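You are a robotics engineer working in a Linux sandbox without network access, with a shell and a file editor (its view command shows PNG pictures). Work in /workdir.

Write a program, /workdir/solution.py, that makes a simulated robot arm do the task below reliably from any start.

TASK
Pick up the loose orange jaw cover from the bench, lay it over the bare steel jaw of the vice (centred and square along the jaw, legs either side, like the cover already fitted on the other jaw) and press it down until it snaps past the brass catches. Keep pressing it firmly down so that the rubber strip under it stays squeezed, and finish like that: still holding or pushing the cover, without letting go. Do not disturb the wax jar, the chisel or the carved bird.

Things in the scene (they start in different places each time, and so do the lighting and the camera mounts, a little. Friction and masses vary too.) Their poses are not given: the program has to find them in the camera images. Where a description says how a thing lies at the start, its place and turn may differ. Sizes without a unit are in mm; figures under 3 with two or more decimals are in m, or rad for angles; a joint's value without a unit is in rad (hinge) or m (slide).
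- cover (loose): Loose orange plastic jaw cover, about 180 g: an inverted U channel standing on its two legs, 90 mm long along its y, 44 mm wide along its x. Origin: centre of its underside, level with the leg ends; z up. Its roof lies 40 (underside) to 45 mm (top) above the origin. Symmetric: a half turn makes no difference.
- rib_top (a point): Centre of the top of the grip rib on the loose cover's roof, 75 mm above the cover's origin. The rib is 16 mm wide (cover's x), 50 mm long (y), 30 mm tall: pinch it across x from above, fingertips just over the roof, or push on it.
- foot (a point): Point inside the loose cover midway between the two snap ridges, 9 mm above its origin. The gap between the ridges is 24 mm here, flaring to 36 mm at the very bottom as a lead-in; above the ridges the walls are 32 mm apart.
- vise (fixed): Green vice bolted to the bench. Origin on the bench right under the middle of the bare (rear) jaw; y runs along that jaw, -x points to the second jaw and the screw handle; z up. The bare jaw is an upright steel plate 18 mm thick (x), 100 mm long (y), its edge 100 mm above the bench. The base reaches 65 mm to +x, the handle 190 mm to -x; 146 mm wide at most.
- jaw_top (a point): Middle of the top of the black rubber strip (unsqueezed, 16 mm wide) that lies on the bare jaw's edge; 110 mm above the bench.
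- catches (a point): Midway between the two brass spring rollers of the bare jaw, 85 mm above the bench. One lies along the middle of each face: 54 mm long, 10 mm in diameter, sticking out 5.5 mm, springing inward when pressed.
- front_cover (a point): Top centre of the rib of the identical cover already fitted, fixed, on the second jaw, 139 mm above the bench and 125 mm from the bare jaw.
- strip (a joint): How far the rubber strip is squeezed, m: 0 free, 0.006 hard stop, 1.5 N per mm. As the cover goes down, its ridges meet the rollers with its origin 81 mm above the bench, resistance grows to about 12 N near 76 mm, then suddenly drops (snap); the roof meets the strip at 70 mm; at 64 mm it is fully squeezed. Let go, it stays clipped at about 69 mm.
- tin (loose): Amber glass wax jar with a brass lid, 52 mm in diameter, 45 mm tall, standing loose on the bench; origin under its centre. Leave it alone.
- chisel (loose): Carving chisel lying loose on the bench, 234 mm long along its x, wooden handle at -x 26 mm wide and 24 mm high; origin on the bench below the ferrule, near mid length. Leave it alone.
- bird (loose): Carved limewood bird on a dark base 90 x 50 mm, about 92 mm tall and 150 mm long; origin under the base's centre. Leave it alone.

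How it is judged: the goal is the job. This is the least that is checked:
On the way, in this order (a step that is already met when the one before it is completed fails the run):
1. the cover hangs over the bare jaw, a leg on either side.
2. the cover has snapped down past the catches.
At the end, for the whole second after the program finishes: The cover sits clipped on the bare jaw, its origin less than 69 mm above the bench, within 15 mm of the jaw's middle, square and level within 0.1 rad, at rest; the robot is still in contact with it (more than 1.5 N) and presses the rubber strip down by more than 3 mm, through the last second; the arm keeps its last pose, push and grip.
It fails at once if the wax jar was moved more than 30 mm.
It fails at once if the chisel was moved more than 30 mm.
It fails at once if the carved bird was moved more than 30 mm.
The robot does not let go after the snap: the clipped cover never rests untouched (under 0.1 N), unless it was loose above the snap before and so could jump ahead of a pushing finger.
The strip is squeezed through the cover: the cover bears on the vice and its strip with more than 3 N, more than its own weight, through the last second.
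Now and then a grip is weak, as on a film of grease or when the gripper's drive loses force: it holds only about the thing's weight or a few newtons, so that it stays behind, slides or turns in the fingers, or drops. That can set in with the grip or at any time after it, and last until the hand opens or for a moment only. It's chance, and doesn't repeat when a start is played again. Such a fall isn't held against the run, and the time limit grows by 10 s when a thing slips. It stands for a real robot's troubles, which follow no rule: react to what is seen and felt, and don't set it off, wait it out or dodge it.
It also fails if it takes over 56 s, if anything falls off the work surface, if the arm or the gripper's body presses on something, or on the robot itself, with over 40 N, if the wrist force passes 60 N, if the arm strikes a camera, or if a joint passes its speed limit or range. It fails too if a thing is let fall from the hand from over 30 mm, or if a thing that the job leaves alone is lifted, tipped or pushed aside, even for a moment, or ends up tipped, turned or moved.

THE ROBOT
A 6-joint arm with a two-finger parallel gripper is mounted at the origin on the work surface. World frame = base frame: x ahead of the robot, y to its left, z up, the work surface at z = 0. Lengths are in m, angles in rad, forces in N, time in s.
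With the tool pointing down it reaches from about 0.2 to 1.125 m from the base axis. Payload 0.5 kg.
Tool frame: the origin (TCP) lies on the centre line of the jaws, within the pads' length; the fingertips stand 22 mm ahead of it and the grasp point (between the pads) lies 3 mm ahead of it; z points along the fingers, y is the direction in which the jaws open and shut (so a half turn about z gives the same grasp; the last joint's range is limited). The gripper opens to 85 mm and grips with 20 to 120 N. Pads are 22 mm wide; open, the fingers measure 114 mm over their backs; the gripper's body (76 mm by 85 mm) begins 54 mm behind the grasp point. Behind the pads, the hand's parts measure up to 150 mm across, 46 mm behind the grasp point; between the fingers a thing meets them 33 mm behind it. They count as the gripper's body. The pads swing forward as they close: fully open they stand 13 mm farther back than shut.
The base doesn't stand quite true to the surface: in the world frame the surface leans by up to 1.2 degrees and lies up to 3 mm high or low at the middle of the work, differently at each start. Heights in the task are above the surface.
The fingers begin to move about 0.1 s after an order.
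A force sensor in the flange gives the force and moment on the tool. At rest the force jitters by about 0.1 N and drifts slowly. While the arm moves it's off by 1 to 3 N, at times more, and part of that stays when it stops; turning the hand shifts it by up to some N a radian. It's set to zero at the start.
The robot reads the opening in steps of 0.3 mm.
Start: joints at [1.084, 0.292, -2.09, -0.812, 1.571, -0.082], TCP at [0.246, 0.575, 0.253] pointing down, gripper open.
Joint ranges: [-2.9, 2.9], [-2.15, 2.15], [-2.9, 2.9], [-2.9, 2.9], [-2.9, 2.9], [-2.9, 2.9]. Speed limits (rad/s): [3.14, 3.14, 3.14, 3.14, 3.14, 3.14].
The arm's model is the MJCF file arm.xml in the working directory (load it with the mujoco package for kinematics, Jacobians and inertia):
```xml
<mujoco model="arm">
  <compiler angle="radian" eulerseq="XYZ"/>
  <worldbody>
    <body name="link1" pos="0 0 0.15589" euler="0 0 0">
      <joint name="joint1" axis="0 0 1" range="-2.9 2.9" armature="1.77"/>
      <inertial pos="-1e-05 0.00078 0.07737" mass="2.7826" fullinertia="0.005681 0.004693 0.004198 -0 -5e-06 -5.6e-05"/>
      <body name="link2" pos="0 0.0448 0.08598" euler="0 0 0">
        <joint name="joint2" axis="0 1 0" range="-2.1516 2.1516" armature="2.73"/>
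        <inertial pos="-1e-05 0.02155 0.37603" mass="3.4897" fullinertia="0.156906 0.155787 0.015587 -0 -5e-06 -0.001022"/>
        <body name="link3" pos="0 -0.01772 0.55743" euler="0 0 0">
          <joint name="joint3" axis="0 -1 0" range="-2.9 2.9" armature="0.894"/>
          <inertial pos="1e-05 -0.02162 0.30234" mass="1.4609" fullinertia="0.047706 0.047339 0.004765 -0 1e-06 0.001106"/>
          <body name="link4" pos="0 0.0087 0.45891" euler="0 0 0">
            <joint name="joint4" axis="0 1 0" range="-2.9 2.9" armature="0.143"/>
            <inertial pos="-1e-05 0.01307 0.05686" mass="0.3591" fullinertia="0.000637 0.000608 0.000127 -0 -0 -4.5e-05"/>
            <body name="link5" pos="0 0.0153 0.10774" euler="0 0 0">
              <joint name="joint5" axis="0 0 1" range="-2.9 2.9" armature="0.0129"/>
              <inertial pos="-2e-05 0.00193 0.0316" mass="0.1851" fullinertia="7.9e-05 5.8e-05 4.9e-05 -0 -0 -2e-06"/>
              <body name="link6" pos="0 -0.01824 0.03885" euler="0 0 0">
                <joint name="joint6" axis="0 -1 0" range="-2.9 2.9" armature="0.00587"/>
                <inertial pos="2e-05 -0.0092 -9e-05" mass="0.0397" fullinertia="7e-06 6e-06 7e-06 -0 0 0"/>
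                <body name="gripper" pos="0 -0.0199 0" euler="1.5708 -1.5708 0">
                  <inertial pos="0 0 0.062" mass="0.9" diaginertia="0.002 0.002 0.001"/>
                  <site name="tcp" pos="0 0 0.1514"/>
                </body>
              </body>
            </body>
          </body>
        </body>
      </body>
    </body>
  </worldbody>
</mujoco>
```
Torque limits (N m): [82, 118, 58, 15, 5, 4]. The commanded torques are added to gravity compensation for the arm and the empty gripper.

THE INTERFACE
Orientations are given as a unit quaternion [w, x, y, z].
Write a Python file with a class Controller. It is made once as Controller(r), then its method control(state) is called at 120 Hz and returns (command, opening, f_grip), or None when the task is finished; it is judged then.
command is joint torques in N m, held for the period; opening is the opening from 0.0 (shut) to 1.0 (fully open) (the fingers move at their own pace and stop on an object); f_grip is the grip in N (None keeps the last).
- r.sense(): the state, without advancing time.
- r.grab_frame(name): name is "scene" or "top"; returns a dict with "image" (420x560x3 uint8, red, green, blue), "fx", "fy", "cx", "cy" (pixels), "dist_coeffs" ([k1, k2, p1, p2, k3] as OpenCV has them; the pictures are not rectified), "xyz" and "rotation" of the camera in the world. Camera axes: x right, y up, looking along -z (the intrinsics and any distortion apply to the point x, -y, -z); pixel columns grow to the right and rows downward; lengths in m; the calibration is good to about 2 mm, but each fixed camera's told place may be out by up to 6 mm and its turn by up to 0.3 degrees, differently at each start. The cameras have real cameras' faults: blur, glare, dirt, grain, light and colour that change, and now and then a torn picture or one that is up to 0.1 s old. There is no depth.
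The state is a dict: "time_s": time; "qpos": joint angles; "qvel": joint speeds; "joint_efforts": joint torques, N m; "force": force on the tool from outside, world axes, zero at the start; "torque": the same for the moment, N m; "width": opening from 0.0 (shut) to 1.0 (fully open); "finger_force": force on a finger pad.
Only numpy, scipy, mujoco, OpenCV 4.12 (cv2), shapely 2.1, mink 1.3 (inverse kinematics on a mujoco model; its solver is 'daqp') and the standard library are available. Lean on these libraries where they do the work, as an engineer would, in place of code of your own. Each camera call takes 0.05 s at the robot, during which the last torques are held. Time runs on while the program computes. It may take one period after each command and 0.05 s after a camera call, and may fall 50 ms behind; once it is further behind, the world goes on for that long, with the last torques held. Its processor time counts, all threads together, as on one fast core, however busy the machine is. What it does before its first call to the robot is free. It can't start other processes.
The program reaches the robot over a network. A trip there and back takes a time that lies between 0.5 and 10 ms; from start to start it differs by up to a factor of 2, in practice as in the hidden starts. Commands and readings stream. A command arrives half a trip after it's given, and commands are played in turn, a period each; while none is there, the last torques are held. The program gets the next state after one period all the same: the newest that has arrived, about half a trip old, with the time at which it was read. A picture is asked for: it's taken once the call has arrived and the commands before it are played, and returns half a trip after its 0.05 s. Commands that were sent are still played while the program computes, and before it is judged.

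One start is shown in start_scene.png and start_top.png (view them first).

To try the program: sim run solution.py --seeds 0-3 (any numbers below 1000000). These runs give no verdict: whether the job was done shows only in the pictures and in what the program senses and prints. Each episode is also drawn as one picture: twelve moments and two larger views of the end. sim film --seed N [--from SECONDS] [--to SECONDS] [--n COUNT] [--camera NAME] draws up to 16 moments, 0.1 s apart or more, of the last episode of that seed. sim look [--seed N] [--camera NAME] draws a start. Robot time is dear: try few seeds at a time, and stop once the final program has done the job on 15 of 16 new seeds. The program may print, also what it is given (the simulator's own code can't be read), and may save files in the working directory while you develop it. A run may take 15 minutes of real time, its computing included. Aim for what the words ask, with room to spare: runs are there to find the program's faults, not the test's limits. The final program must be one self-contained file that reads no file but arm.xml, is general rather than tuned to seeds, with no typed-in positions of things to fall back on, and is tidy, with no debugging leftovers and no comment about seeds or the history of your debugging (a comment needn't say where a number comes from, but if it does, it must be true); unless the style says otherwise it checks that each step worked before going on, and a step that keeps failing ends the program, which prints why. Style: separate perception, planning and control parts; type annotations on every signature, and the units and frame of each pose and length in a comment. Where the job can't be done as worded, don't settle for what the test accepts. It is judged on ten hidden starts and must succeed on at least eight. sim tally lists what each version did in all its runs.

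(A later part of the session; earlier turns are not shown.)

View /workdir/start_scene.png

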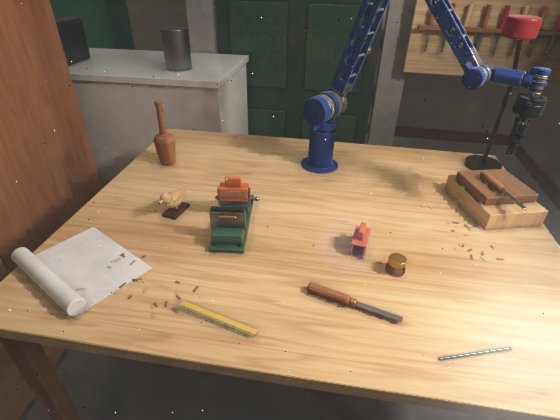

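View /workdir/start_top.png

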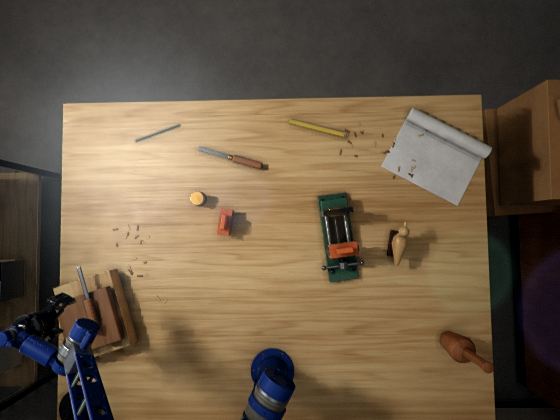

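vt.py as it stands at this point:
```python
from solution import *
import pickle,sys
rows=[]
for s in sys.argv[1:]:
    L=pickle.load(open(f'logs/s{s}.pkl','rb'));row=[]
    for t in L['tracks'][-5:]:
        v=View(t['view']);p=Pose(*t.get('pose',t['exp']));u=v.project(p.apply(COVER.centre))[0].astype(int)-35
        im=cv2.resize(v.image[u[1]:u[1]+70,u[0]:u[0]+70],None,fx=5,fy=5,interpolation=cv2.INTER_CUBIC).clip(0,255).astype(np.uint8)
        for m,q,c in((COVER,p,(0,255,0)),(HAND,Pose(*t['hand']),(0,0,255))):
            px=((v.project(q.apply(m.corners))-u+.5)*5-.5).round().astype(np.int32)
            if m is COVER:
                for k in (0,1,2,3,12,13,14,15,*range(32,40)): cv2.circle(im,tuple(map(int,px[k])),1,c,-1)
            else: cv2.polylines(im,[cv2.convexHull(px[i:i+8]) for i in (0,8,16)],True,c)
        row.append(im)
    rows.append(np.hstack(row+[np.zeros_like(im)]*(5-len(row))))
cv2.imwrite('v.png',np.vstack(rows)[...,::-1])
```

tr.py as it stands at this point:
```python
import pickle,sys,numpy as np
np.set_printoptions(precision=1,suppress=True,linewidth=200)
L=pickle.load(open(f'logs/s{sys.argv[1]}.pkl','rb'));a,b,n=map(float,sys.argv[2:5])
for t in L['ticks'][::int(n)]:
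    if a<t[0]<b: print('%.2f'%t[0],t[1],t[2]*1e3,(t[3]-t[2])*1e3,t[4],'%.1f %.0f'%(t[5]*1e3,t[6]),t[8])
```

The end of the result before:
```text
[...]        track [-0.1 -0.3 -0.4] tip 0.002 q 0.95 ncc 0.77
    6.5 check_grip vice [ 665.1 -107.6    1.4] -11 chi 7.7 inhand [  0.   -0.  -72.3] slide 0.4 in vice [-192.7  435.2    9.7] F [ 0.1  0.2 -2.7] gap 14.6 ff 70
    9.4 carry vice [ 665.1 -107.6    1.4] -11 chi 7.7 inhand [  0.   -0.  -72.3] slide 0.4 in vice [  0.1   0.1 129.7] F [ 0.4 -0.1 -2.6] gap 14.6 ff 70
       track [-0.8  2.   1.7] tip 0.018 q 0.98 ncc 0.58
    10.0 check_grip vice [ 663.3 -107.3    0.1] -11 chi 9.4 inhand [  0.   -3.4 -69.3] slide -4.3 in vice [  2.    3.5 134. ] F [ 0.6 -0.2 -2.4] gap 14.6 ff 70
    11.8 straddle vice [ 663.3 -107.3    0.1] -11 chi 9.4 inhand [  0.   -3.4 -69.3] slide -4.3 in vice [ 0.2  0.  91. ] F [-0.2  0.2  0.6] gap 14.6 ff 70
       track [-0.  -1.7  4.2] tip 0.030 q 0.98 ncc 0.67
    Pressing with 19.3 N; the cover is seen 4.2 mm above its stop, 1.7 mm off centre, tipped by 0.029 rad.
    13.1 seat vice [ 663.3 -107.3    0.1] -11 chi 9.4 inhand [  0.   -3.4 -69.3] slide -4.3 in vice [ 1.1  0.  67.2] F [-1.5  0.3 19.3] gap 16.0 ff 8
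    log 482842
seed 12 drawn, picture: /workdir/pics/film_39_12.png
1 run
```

```bash
cd /workdir; sim film --seed 10 --from 17.6 --to 19.4 --n 12; python vt.py 11 12; python tr.py 11 19.6 21.4 6; python tr.py 12 11.8 13.2 6;python tr.py 10 5.7 6.3 3
```

View /workdir/pics/film_37_10.png

View /workdir/v.png

```text
picture: /workdir/pics/part_0_10.png
19.71 seat [593.5 -93.9 148.1] [-0. -0. -0.] [-2.6  1.4  1.7] 14.9 70 [-0.1 -0.1 -0.  -0.  -0.  -0. ]
19.76 seat [593.5 -93.9 148. ] [-0.  -0.2  0. ] [-2.6  1.4  1.8] 14.9 70 [-6.  -1.4 -1.1 -0.1 -0.  -0.2]
19.81 seat [593.4 -94.3 148. ] [-0.2 -0.6  0. ] [-2.3  2.6  1.8] 14.9 70 [-7.3 -4.3 -2.4 -0.5 -0.  -0.2]
19.86 seat [593.  -95.4 148. ] [-0.2 -0.7  0.1] [-2.   2.6  2.2] 14.9 70 [-6.7 -6.4 -2.6 -0.6  0.  -0.2]
19.91 seat [592.6 -97.2 147.8] [-0.2 -0.7  0.2] [-1.3  2.1  2.9] 14.9 70 [-5.6 -8.8 -3.  -0.8 -0.1 -0.2]
19.96 seat [592.1 -99.  147.8] [-0.3 -0.6  0.3] [-1.1  2.2  3.3] 14.9 70 [-5.1 -9.8 -3.2 -0.9 -0.1 -0.2]
20.01 seat [ 591.7 -100.5  147.7] [-0.3 -0.5  0.4] [-1.   2.5  3.6] 14.9 70 [ -4.6 -10.7  -3.5  -0.9  -0.1  -0.2]
20.06 seat [ 591.4 -101.5  147.8] [-0.2 -0.4  0.3] [-1.2  2.1  3.2] 14.9 70 [-4.4 -7.3 -2.7 -0.9 -0.1 -0.2]
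20.11 seat [ 591.3 -101.8  147.8] [-0.2 -0.3  0.2] [-1.5  2.2  3.2] 14.9 70 [-4.1 -7.4 -2.7 -0.9 -0.1 -0.2]
20.16 seat [ 591.3 -101.8  147.8] [-0.2 -0.3 -0.2] [-0.9  2.1  3.2] 14.9 70 [-4.5 14.9 -4.4 -1.1 -0.1 -0.2]
20.21 seat [ 591.3 -101.8  147.4] [-0.2 -0.2 -1. ] [-0.8  1.6  6.4] 14.9 70 [-4.5 16.7 -4.9 -0.3 -0.1 -0.3]
20.26 seat [ 591.4 -101.9  146.4] [-0.2 -0.2 -1.4] [-1.2  1.4  9.1] 14.9 71 [-4.8 17.1 -5.3 -0.  -0.1 -0.3]
20.31 seat [ 591.1 -101.8  144.7] [ 0.  -0.3 -1.1] [-1.1  1.   9.2] 14.9 70 [-4.9 16.4 -5.  -0.1 -0.1 -0.3]
20.36 seat [ 590.2 -101.6  141.9] [ 0.9 -0.5  0.3] [0.7 0.3 2.4] 14.9 69 [-4.9  9.8 -3.  -1.  -0.1 -0.3]
20.41 seat [ 589.6 -101.5  139.2] [ 1.5 -0.6  1.5] [ 3.3 -1.1 -5.7] 14.9 69 [-5.   4.3  0.6 -1.7 -0.1 -0.3]
20.46 seat [ 590.5 -101.7  138.3] [ 0.9 -0.4  0.9] [ 2.  -0.4 -4.1] 14.9 69 [-4.3  6.9 -3.  -1.3 -0.1 -0.2]
20.51 seat [ 590.9 -101.9  137.6] [ 0.4 -0.2  0.1] [-0.1  0.3 -1.8] 14.9 69 [-4.4 10.7 -2.7 -1.4 -0.1 -0.2]
20.56 seat [ 591.4 -102.   136.7] [-0.  -0.1 -0.5] [ 0.   0.2 -0.9] 14.9 69 [-4.7 10.8 -3.  -1.2 -0.1 -0.2]
20.61 seat [ 591.5 -102.   135.4] [-0.2 -0.1 -0.8] [-0.8  0.2  0.7] 14.9 70 [-4.6 11.1 -2.8 -1.2 -0.1 -0.2]
20.66 seat [ 591.5 -102.1  134. ] [-0.2 -0.1 -0.9] [-1.8  0.3  2.5] 14.9 70 [-4.8 12.3 -3.  -1.  -0.1 -0.2]
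20.71 seat [ 591.6 -102.1  132.6] [-0.3 -0.  -0.9] [-2.4  0.6  4.5] 14.9 70 [-4.7 13.5 -3.7 -0.8 -0.1 -0.2]
20.76 seat [ 591.5 -102.1  131.1] [-0.3 -0.1 -0.9] [-2.4  0.7  6.7] 14.9 70 [-5.  14.8 -4.1 -0.4 -0.1 -0.2]
20.81 seat [ 591.6 -102.1  130.7] [-0.8  0.1 -1.6] [-8.6  1.9 22.9] 14.9 73 [-4.8 20.9 -6.1  1.2 -0.1 -0.2]
20.86 seat [ 591.4 -102.1  130.7] [-1.1  0.2 -1.9] [-4.2  0.9 24.7] 14.9 73 [-5.  26.4 -9.5  3.7 -0.1 -0.2]
20.91 seat [ 591.4 -102.1  130.5] [-1.2  0.2 -1.8] [-5.2  0.8 31.5] 14.9 74 [ 0.  10.8 -6.1  2.7  0.   0. ]
20.96 seat [ 591.5 -102.1  130.5] [-1.2  0.2 -1.8] [-5.4  1.  32.8] 14.9 74 [ 0.  10.8 -6.1  2.7  0.  -0. ]
21.01 seat [ 591.4 -102.1  130.5] [-1.2  0.2 -1.8] [-5.5  1.  33. ] 14.9 74 [ 0.  10.8 -6.1  2.7  0.   0. ]
21.06 seat [ 591.4 -102.1  130.5] [-1.2  0.2 -1.8] [-5.4  0.9 33. ] 14.9 74 [ 0.  10.8 -6.1  2.7  0.  -0. ]
21.31 seat [ 591.4 -102.1  130.6] [ 0.  0. -0.] [-5.3  1.  33. ] 14.9 74 [ 0.  10.8 -6.1  2.7  0.  -0. ]
11.81 seat [ 663.  -110.7  159.7] [-0.4  0.  -0.7] [0.  0.3 1.2] 14.6 70 [-4.8 11.9 -4.  -1.1 -0.1 -0.2]
11.86 seat [ 663.5 -110.8  158.6] [-0.9  0.2 -0.9] [ 1.1 -0.3  1.7] 14.6 70 [-4.6 10.7 -4.4 -0.5 -0.1 -0.1]
11.91 seat [ 663.9 -110.9  157.5] [-1.3  0.3 -1.2] [ 2.  -0.2  2.3] 15.7 7 [-4.7 11.7 -5.4 -0.1 -0.1 -0.2]
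11.96 seat [ 664.3 -111.   156.3] [-1.6  0.4 -1.6] [ 2.7 -0.4  3.3] 15.7 8 [-4.4 12.8 -6.2  0.3 -0.1 -0.1]
12.01 seat [ 664.4 -111.   155.1] [-1.7  0.4 -1.8] [ 1.4 -0.6  8.1] 15.7 7 [-4.6 15.9 -7.   0.5 -0.1 -0.1]
12.06 seat [ 664.2 -111.   153.6] [-1.5  0.3 -1.8] [ 1.2 -0.8 10.9] 15.7 7 [-4.9 17.4 -8.1  1.  -0.1 -0.1]
12.11 seat [ 663.4 -110.8  151.4] [-0.7  0.1 -0.9] [ 2.9 -0.8  8.1] 15.7 8 [-4.6 15.3 -6.6  0.7 -0.1 -0.1]
12.16 seat [ 662.6 -110.6  148.3] [ 0.3 -0.1  0.7] [ 5.5 -1.5 -0.3] 16.0 14 [-4.   7.   0.1 -0.2 -0.1 -0.1]
12.21 seat [ 662.7 -110.6  146.1] [ 0.7 -0.2  1.4] [ 6.4 -1.7 -4.6] 16.0 12 [-4.1  4.   2.2 -0.7 -0.1 -0.1]
12.26 seat [ 662.9 -110.7  144.9] [ 0.8 -0.2  1.1] [ 4.4 -1.4 -4.1] 16.0 10 [-4.1  7.4  1.6 -0.8 -0.1 -0.1]
12.31 seat [ 663.4 -110.8  144.5] [ 0.5 -0.1  0. ] [ 2.3 -0.3  0.4] 16.0 8 [-4.1 11.6 -3.1 -0.6 -0.1 -0.1]
12.36 seat [ 663.5 -110.8  143.4] [ 0.4 -0.1 -0.4] [ 0.4 -0.2  1.9] 16.0 8 [-4.1 12.  -4.3 -0.9 -0.1 -0.1]
12.41 seat [ 663.5 -110.9  142. ] [ 0.4 -0.  -0.5] [-0.7 -0.6  3.5] 16.0 8 [-4.  12.7 -4.3 -0.7 -0.1 -0.1]
12.46 seat [ 663.6 -110.9  140.6] [ 0.4 -0.1 -0.5] [-1.3 -0.7  5.7] 16.0 8 [-4.2 13.7 -4.6 -0.5 -0.1 -0.1]
12.51 seat [ 663.6 -110.9  139. ] [ 0.3 -0.  -0.5] [-1.6 -0.4  8. ] 16.0 8 [-4.1 14.9 -5.  -0.2 -0.1 -0.1]
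12.56 seat [ 663.7 -110.9  138.1] [ 0.1  0.  -0.8] [-4.7 -0.  15.6] 16.0 8 [-4.5 18.5 -6.1  0.6 -0.1 -0.1]
12.61 seat [ 663.7 -110.9  137.5] [-0.1  0.  -0.9] [-3.5  0.1 17.8] 16.0 8 [-4.6 21.  -7.2  1.3 -0.1 -0.1]
12.66 seat [ 663.7 -110.9  136.9] [-0.1  0.1 -0.5] [-2.6  0.1 18.7] 16.0 8 [-4.4 20.3 -8.3  1.8 -0.1 -0.1]
12.71 seat [ 663.7 -110.9  136.5] [-0.2  0.  -0.3] [-1.9  0.3 19.5] 16.0 8 [-4.3 20.8 -8.6  2.6 -0.1 -0.1]
12.76 seat [ 663.6 -110.9  136.5] [-0.1  0.  -0.3] [-1.6  0.3 19.5] 16.0 8 [ 0.  11.7 -6.7  2.6  0.  -0. ]
12.81 seat [ 663.7 -110.9  136.5] [-0.2  0.  -0.3] [-1.7  0.4 19.4] 16.0 8 [ 0.  11.7 -6.7  2.6  0.  -0. ]
12.86 seat [ 663.7 -110.9  136.5] [-0.2  0.  -0.3] [-1.8  0.3 19.4] 16.0 8 [ 0.  11.7 -6.7  2.6  0.  -0. ]
12.91 seat [ 663.7 -110.9  136.5] [-0.2  0.  -0.3] [-1.6  0.4 19.4] 16.0 8 [ 0.  11.7 -6.7  2.6  0.  -0. ]
13.12 seat [ 663.7 -110.9  136.5] [ 0.  0. -0.] [-1.5  0.3 19.3] 16.0 8 [ 0.  11.7 -6.7  2.6  0.  -0. ]
5.82 grasp [571.7 245.6  73.2] [-0.  0.  0.] [0.4 0.6 2.6] 14.9 71 [-0.  0. -0.  0. -0. -0.]
5.84 grasp [571.7 245.6  73.2] [0. 0. 0.] [0.5 0.5 2.5] 14.9 71 [ 0.  -1.2 -0.   0.1  0.  -0. ]
5.87 grasp [571.7 245.6  73.2] [-0.  -0.   0.2] [0.6 0.6 2.3] 14.9 71 [  0.  -14.4   0.8   1.    0.   -0. ]
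5.89 grasp [571.5 245.5  73.4] [0.2 0.1 0.7] [ 0.8  0.5 -0.6] 14.9 70 [  0.3 -20.7   3.2   1.2   0.    0. ]
5.92 grasp [571.2 245.4  74.1] [0.5 0.2 1.2] [-0.2  0.1 -3.1] 14.9 70 [  0.3 -22.9   5.    0.7   0.   -0. ]
5.94 grasp [571.3 245.4  75.7] [0.4 0.2 1.3] [ 0.2  0.4 -3.6] 14.9 70 [  0.3 -20.    4.1   0.9   0.   -0. ]
5.97 grasp [571.2 245.4  77.8] [0.5 0.2 1.4] [ 0.1  0.2 -3.7] 14.9 70 [  0.2 -15.9   4.4   0.8   0.   -0. ]
5.99 grasp [571.2 245.5  80.3] [0.5 0.1 1.2] [-0.1  0.3 -3.3] 14.9 70 [ -0.2 -12.    4.1   0.8   0.   -0. ]
6.02 grasp [571.3 245.5  82.7] [0.4 0.1 1. ] [-0.1  0.3 -2.9] 14.9 70 [ 0.2 -7.7  3.6  0.8  0.   0. ]
6.04 grasp [571.4 245.5  84.9] [0.3 0.1 0.8] [ 0.2  0.4 -2.4] 14.9 70 [-0.2 -4.7  3.1  0.7  0.  -0. ]
6.07 grasp [571.5 245.5  86.4] [0.2 0.1 0.6] [ 0.   0.3 -2.1] 14.9 70 [-0.2 -3.4  2.9  0.7  0.   0. ]
6.09 grasp [571.5 245.5  87.4] [0.2 0.1 0.5] [ 0.1  0.1 -2.1] 14.9 70 [-0.2 -3.7  2.7  0.7  0.   0. ]
6.12 grasp [571.4 245.5  87.7] [0.3 0.1 0.6] [-0.1 -0.1 -2.4] 14.9 70 [ 0.  -6.6  2.6  0.7  0.  -0. ]
6.14 check_grip [571.4 245.5  87.6] [0.3 0.1 0.7] [ 0.  -0.2 -3. ] 14.9 70 [ 0.1 -9.2  2.9  0.4  0.   0. ]
6.17 check_grip [571.3 245.5  87.6] [0.4 0.2 0.7] [-0.1 -0.4 -3.4] 14.9 70 [  0.2 -11.    3.4   0.4   0.   -0. ]
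6.19 check_grip [571.4 245.5  87.6] [0.3 0.1 0.6] [-0.  -0.3 -3.1] 14.9 70 [  0.2 -11.9   3.    0.5   0.    0. ]
6.22 check_grip [571.4 245.5  87.6] [0.3 0.1 0.6] [ 0.1 -0.2 -3.2] 14.9 70 [  0.2 -12.    3.4   0.4   0.   -0. ]
6.24 check_grip [571.3 245.5  87.5] [0.4 0.1 0.7] [-0.4 -0.1 -3.4] 14.9 70 [  0.3 -12.7   3.5   0.4   0.   -0. ]
6.27 check_grip [571.4 245.5  87.6] [0.3 0.1 0.6] [-0.  -0.  -3.3] 14.9 70 [ -0.2 -12.6   3.3   0.4   0.   -0. ]
6.29 check_grip [571.4 245.5  87.6] [0.3 0.1 0.6] [ 0.2 -0.1 -3.2] 14.9 70 [-0.  0. -0.  0.  0.  0.]
```

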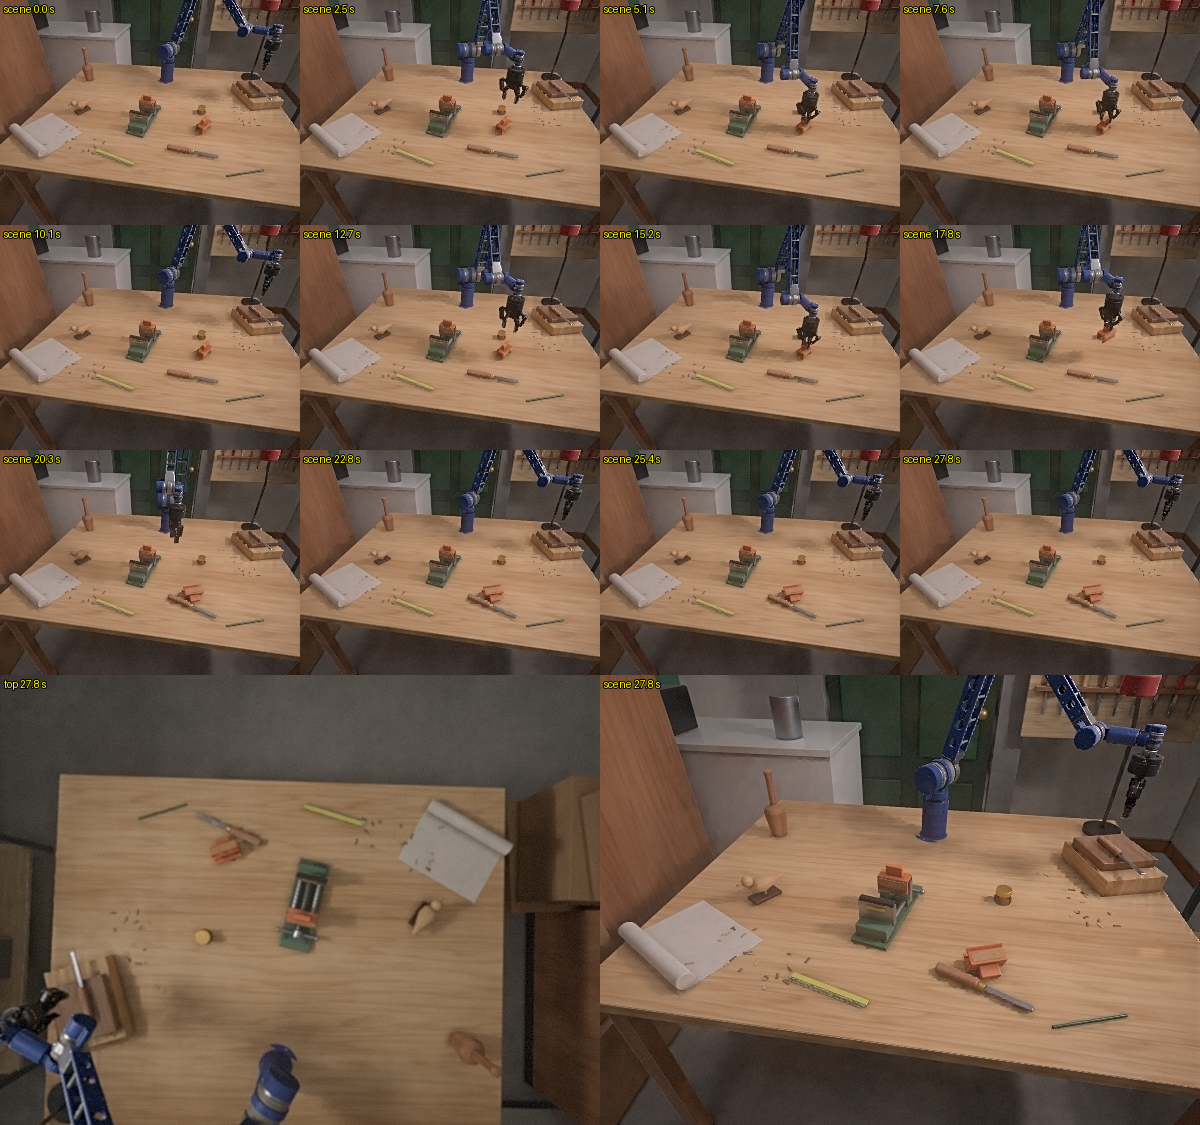

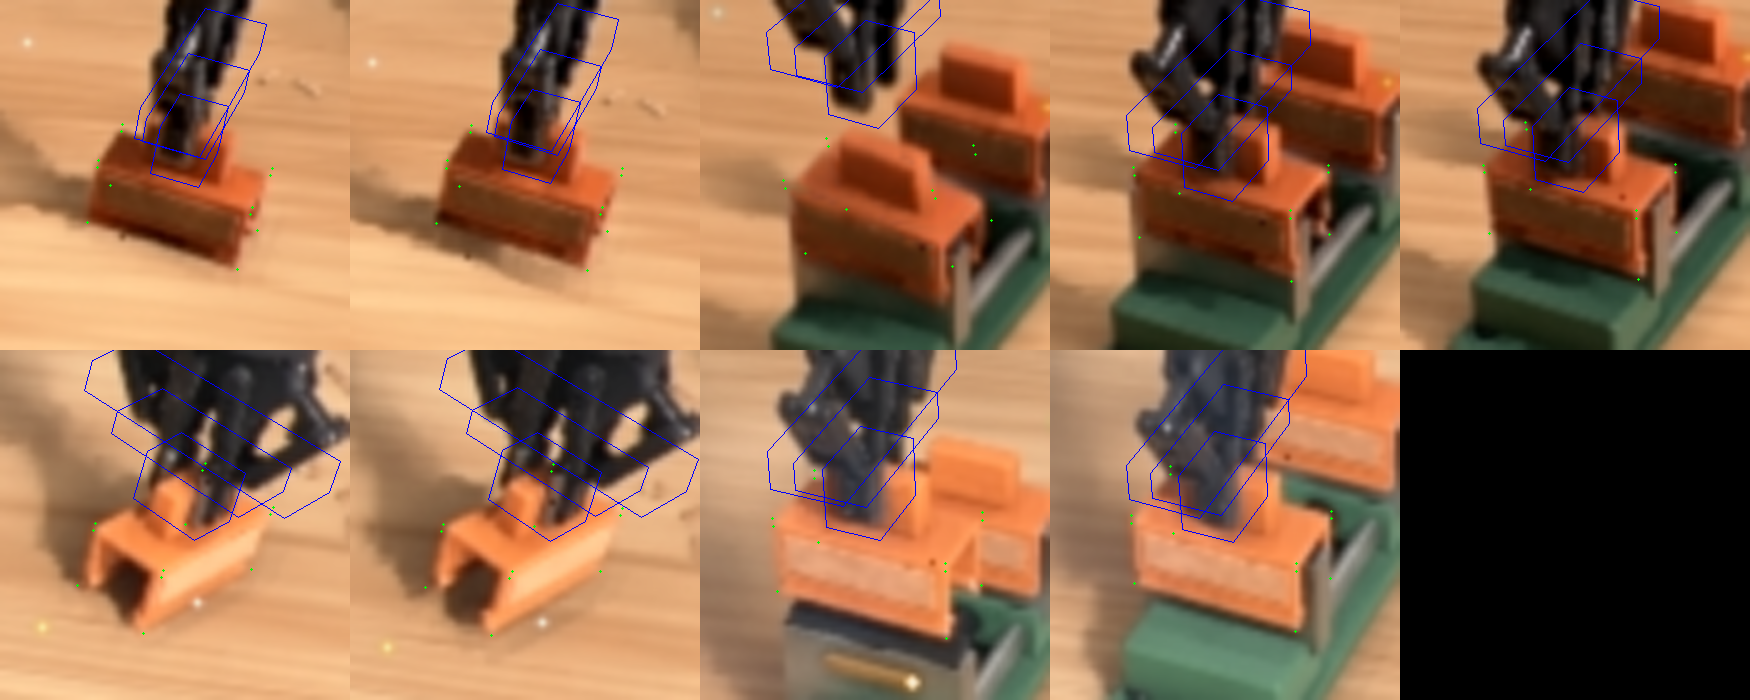

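View /workdir/pics/part_0_10.png

```bash
cd /workdir; python tr.py 10 6.3 7.0 2;  python tr.py 10 17.7 19 4; sim tally
```

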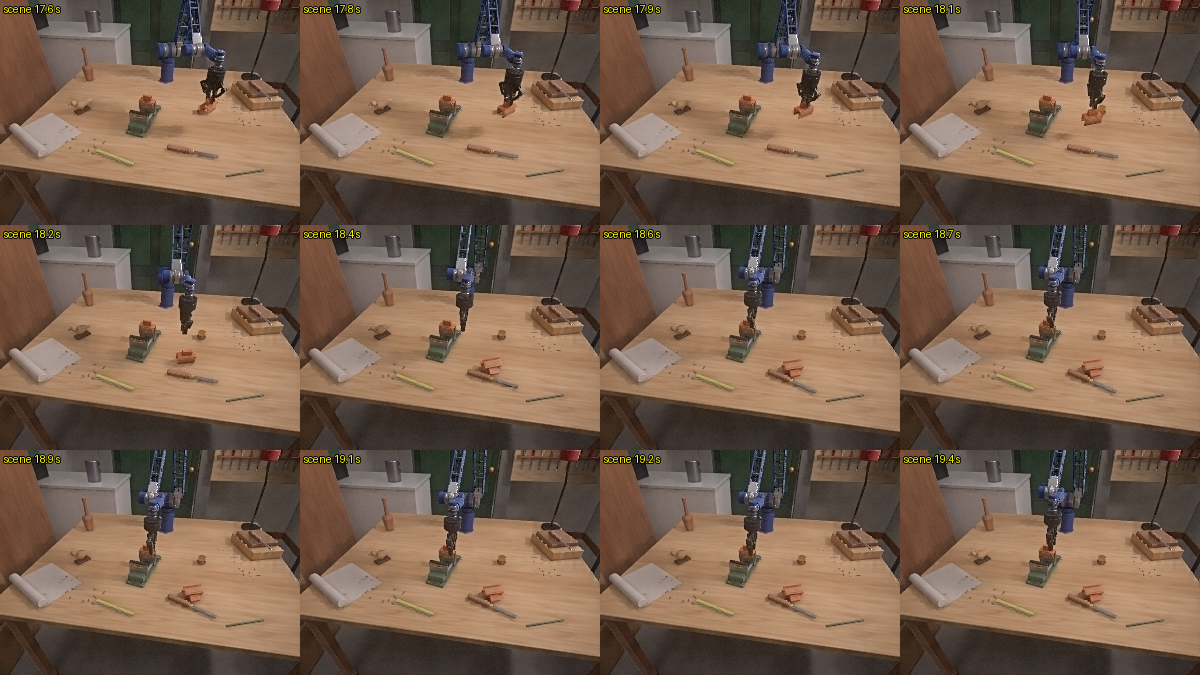

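```text
6.31 check_grip [571.3 245.5  87.5] [0.4 0.1 0.7] [-0.1 -0.1 -3.4] 14.9 70 [-0.  0. -0.  0.  0.  0.]
6.33 check_grip [571.3 245.5  87.6] [0.4 0.1 0.7] [-0.1 -0.2 -3.4] 15.2 52 [-0.  0. -0.  0.  0.  0.]
6.34 check_grip [571.4 245.5  87.6] [0.3 0.1 0.6] [-0.  -0.2 -3.2] 15.4 33 [-0.  0. -0.  0.  0.  0.]
6.36 check_grip [571.4 245.5  87.6] [0.3 0.1 0.6] [ 0.   0.  -3.1] 15.4 23 [-0.  0. -0.  0.  0.  0.]
6.38 check_grip [571.4 245.5  87.6] [0.3 0.1 0.7] [ 0.1  0.1 -3. ] 15.4 22 [-0.  0. -0.  0.  0.  0.]
6.39 check_grip [571.4 245.5  87.6] [0. 0. 0.] [ 0.  -0.  -2.9] 15.7 20 [-0.  0. -0.  0.  0.  0.]
6.67 check_grip [571.4 245.5  87.6] [-0. -0. -0.] [ 0.1 -0.1 -2.8] 14.3 74 [-0.  0. -0.  0.  0.  0.]
6.68 check_grip [571.3 245.5  87.5] [0.1 0.  0. ] [ 0.1 -0.2 -3. ] 14.3 74 [-0.  0. -0.  0.  0.  0.]
6.70 check_grip [571.3 245.5  87.6] [ 0.  0. -0.] [-0.1 -0.2 -3. ] 14.3 74 [ 0.  10.1 -0.5 -0.7  0.   0. ]
6.72 check_grip [571.4 245.5  87.6] [-0.1 -0.  -0.2] [-0.  -0.2 -2.8] 14.3 74 [-0.  13.  -1.4 -1.  -0.  -0. ]
6.73 check_grip [571.4 245.5  87.5] [-0.1 -0.  -0.4] [ 0.  -0.2 -2.3] 14.3 74 [-0.2 12.3 -2.  -1.1 -0.  -0. ]
6.75 check_grip [571.3 245.5  87.2] [-0.  -0.  -0.3] [ 0.4  0.1 -2.2] 14.3 74 [ 0.  10.5 -1.9 -1.2 -0.  -0. ]
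6.77 check_grip [571.1 245.4  86.8] [ 0.2  0.1 -0.1] [ 0.2 -0.2 -2.4] 14.3 74 [ 0.   9.6 -1.4 -1.3 -0.  -0. ]
6.78 check_grip [571.  245.4  86.4] [ 0.3  0.1 -0. ] [-0.2 -0.3 -2.7] 14.3 74 [-0.1  9.6 -1.6 -1.4 -0.  -0. ]
6.80 check_grip [571.  245.4  86. ] [0.3 0.1 0. ] [-0.  -0.3 -2.8] 14.3 74 [ 0.   9.3 -2.1 -1.5 -0.  -0. ]
6.82 check_grip [571.  245.4  85.6] [0.3 0.1 0.1] [ 0.2 -0.1 -2.6] 14.3 74 [ 0.3  9.3 -2.3 -1.5 -0.  -0. ]
6.83 check_grip [570.9 245.3  85.3] [0.4 0.1 0.1] [ 0.1 -0.1 -2.7] 14.3 74 [ 0.1  9.6 -2.3 -1.5 -0.   0. ]
6.85 check_grip [570.8 245.3  84.9] [0.5 0.1 0.2] [-0.2 -0.1 -2.7] 14.3 74 [-0.   9.  -2.2 -1.5 -0.  -0. ]
6.87 check_grip [570.9 245.4  84.6] [0.4 0.1 0.2] [-0.3 -0.2 -2.7] 14.3 74 [-0.2  9.1 -2.7 -1.5 -0.  -0. ]
6.88 check_grip [571.  245.4  84.3] [0.3 0.1 0.1] [ 0.  -0.1 -2.7] 14.3 74 [ 0.2  9.3 -3.  -1.4 -0.  -0. ]
6.90 check_grip [571.  245.4  84. ] [0.3 0.1 0.1] [-0.  -0.2 -2.6] 14.3 74 [-0.   9.2 -3.1 -1.4 -0.  -0. ]
6.92 check_grip [571.1 245.4  83.7] [0.3 0.1 0. ] [ 0.1 -0.2 -2.6] 14.3 74 [-0.2  9.4 -3.1 -1.4 -0.   0. ]
6.93 check_grip [571.2 245.4  83.4] [ 0.1  0.  -0. ] [ 0.1 -0.2 -2.5] 14.3 74 [ 0.   9.3 -3.  -1.4 -0.   0. ]
6.95 check_grip [571.2 245.4  83.1] [ 0.1  0.  -0.1] [ 0.2 -0.1 -2.4] 14.3 74 [-0.   9.5 -2.9 -1.3 -0.  -0. ]
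6.97 check_grip [571.2 245.4  82.8] [ 0.1  0.1 -0.1] [ 0.3 -0.2 -2.6] 14.3 74 [ 0.2  9.3 -2.5 -1.4  0.  -0. ]
6.98 check_grip [571.2 245.4  82.5] [ 0.2  0.  -0. ] [ 0.1 -0.1 -2.7] 14.3 74 [-0.1  9.4 -2.3 -1.4 -0.  -0. ]
17.72 carry [589.9 242.  201.3] [ 1.1 -0.5 -0.3] [-1.5  0.2 -3. ] 14.6 70 [-7.4 10.3  5.2  0.8 -0.1  0.3]
17.75 carry [593.9 239.8 201.2] [ 1.1 -0.6 -0.3] [-0.9 -0.1 -2.4] 14.6 70 [-7.8 10.   5.   0.8 -0.1  0.3]
17.78 carry [598.2 237.1 201.1] [ 1.2 -0.8 -0.2] [-0.8  0.6 -2.5] 14.6 70 [-8.2  9.4  4.8  0.8 -0.1  0.3]
17.82 carry [602.8 233.7 201.1] [ 1.2 -0.9 -0.2] [-0.2  0.6 -2.2] 14.6 70 [-8.4  9.1  4.4  0.8 -0.1  0.3]
17.85 carry [607.4 229.7 201.1] [ 1.2 -1.1 -0.2] [ 0.1  1.  -2.3] 14.6 70 [-9.   8.8  4.1  0.8 -0.1  0.3]
17.88 carry [612.1 224.7 201.1] [ 1.2 -1.3 -0.1] [ 0.   0.8 -2.8] 14.6 70 [-9.2  8.4  3.8  0.8 -0.1  0.3]
17.92 carry [616.7 218.9 201. ] [ 1.2 -1.6 -0.1] [ 0.7  0.1 -3.2] 14.6 70 [-9.5  7.8  3.5  0.8 -0.1  0.3]
17.95 carry [621.1 212.  201.1] [ 1.1 -1.8 -0.1] [ 0.9  0.3 -2.5] 14.6 70 [-9.6  7.7  3.2  0.8 -0.1  0.3]
17.98 carry [625.4 204.1 201. ] [ 1.  -2.1 -0.1] [ 1.4  0.5 -2.1] 14.6 70 [-10.1   6.9   3.    0.7  -0.1   0.3]
18.02 carry [629.3 195.1 201. ] [ 0.9 -2.3 -0.1] [ 1.2  0.9 -2.2] 15.4 39 [-10.5   6.7   2.8   0.7  -0.1   0.3]
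18.05 carry [632.9 185.  201.3] [ 0.6 -2.6 -0.3] [ 1.3  0.6 -1. ] 19.0 0 [-10.3   4.7   0.2   0.5  -0.1   0.3]
18.08 carry [636.1 173.8 201.3] [ 0.3 -2.9 -0.4] [ 0.8  0.7 -0.2] 20.0 0 [-10.6 -11.4  -4.8  -0.9  -0.1   0.3]
18.12 carry [638.8 161.6 201. ] [-0.  -3.2 -0.1] [ 0.7  0.5 -0.6] 20.0 0 [-10.4 -14.9  -5.2  -1.1  -0.1   0.3]
18.15 carry [640.8 148.4 200.9] [-0.3 -3.4  0.1] [ 1.4  0.2 -0.5] 20.0 0 [-10.3 -13.4  -5.3  -1.1  -0.    0.3]
18.18 carry [642.3 134.2 200.8] [-0.4 -3.6  0.1] [ 1.   0.  -0.8] 20.0 0 [-10.4 -12.9  -5.1  -1.1  -0.    0.3]
18.22 carry [643.1 119.2 200.9] [-0.5 -3.8  0.1] [ 1.8 -0.7 -0.9] 20.0 0 [ -9.9 -12.2  -4.9  -1.1  -0.    0.3]
18.25 carry [643.3 103.6 200.9] [-0.6 -3.9  0.1] [ 1.1 -0.8 -0.4] 20.0 0 [ -9.6 -11.9  -4.5  -1.   -0.    0.3]
18.28 carry [642.9  87.4 200.9] [-0.7 -4.   0. ] [ 1.  -0.7 -0.2] 20.0 0 [ -9.1 -11.6  -4.4  -1.    0.    0.3]
18.32 carry [642.1  70.9 201. ] [-0.7 -4.  -0. ] [ 0.2 -0.8 -0.5] 20.0 0 [ -8.3 -11.3  -4.   -1.    0.    0.3]
18.35 carry [640.9  54.3 201. ] [-0.8 -4.1 -0. ] [ 0.9 -0.6 -0.4] 20.0 0 [ -7.7 -10.8  -3.9  -1.    0.    0.3]
18.38 carry [639.3  37.8 201. ] [-0.8 -4.  -0.1] [ 0.7 -0.7 -0.3] 17.6 0 [ -6.8 -10.3  -3.8  -1.    0.1   0.3]
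18.42 carry [637.4  21.6 201. ] [-0.8 -4.  -0. ] [ 1.  -0.5 -0.6] 13.0 0 [ -6.  -10.1  -3.6  -1.    0.1   0.2]
18.45 carry [635.3   6.3 200.9] [-0.7 -2.9  0. ] [ 0.1 -2.9 -0.1] 7.9 0 [ 6.7 -8.7 -2.4 -1.   0.4  0.2]
18.48 carry [633.6  -5.3 201. ] [-0.6 -2.7 -0. ] [-0.3 -3.6 -0.5] 3.0 0 [ 3.  -8.9 -2.6 -1.   0.3  0.2]
18.52 carry [632.1 -14.2 200.9] [-0.5 -2.5  0. ] [ 0.4 -3.8 -0.7] 0.3 0 [ 2.  -9.4 -2.8 -1.   0.2  0.2]
18.55 carry [631.  -20.8 200.9] [-0.4 -2.2  0. ] [ 0.3 -3.2 -0.8] 0.0 0 [ 1.7 -9.4 -3.  -1.   0.2  0.2]
18.58 carry [630.2 -25.4 200.9] [-0.2 -1.7  0.1] [ 0.1 -2.7 -0.8] 0.0 0 [ 2.  -9.4 -2.8 -1.   0.2  0.2]
18.62 carry [629.7 -28.  200.8] [-0.1 -1.   0.1] [ 0.3 -2.6 -0.8] 0.0 0 [ 2.6 -7.7 -2.5 -0.9  0.2  0.2]
18.65 carry [629.6 -28.6 200.8] [-0.  -0.6  0.2] [ 0.4 -2.5 -0.8] 0.0 0 [-0.  0. -0.  0.  0. -0.]
18.68 carry [629.6 -28.5 200.8] [-0.  -0.8  0.1] [ 0.6 -1.  -0.4] 0.0 0 [-0.  0. -0.  0.  0. -0.]
18.72 carry [629.6 -28.5 200.8] [-0.  -0.7  0.1] [ 0.8 -1.3 -0.5] 0.0 0 [-0.  0. -0.  0.  0. -0.]
18.75 carry [629.7 -28.5 200.8] [-0.1 -0.7  0.1] [ 0.7 -1.  -0.6] 0.0 0 [-0.  0. -0.  0.  0. -0.]
18.78 carry [629.6 -28.5 200.8] [-0.  -0.8  0.1] [ 0.5 -1.1 -0.6] 3.5 0 [-0.  0. -0.  0.  0. -0.]
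18.82 carry [629.6 -28.5 200.8] [-0.  -0.7  0.1] [ 0.6 -1.2 -0.5] 8.4 0 [-0.  0. -0.  0.  0. -0.]
18.85 carry [629.6 -28.5 200.8] [-0.  -0.7  0.1] [ 0.6 -1.  -0.5] 13.3 0 [-0.  0. -0.  0.  0. -0.]
18.88 carry [629.6 -28.5 200.8] [-0.  -0.7  0.1] [ 0.7 -1.1 -0.5] 18.1 0 [-0.  0. -0.  0.  0. -0.]
18.92 carry [629.6 -28.5 200.8] [-0.  -0.7  0.1] [ 0.6 -1.2 -0.3] 23.3 0 [-0.  0. -0.  0.  0. -0.]
18.95 carry [629.6 -28.5 200.8] [-0.  -0.7  0.1] [ 0.5 -1.3 -0.3] 28.2 0 [-0.  0. -0.  0.  0. -0.]
18.98 carry [629.6 -28.5 200.8] [-0.  -0.7  0.1] [ 0.4 -1.3 -0.5] 33.0 0 [-0.  0. -0.  0.  0. -0.]
version 1, cap.py: 4 runs, on seeds 0-3; peak wrist force 0 N, highest fall 0 mm, largest shift of a thing to be left alone 0 mm
version 2, cap.py: 20 runs, on seeds 0-19; peak wrist force 0 N, highest fall 0 mm, largest shift of a thing to be left alone 0 mm
version 3, dyn.py: 2 runs, on seeds 0-1; peak wrist force 1 N, highest fall 0 mm, largest shift of a thing to be left alone 0 mm
version 4, dev.py: 2 runs, on seeds 0-1; peak wrist force 23 N, highest fall 0 mm, largest shift of a thing to be left alone 0 mm
version 5, dev.py: 8 runs, on seeds 2-9; peak wrist force 23 N, highest fall 0 mm, largest shift of a thing to be left alone 0 mm
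version 6, dev.py: 1 runs, on seeds 10; peak wrist force 9 N, highest fall 94 mm, largest shift of a thing to be left alone 60 mm
version 7, dev.py: 1 runs, on seeds 11; peak wrist force 33 N, highest fall 30 mm, largest shift of a thing to be left alone 0 mm
version 8, dev.py: 1 runs, on seeds 12; peak wrist force 18 N, highest fall 0 mm, largest shift of a thing to be left alone 0 mm
The program as it stands hasn't run.
```

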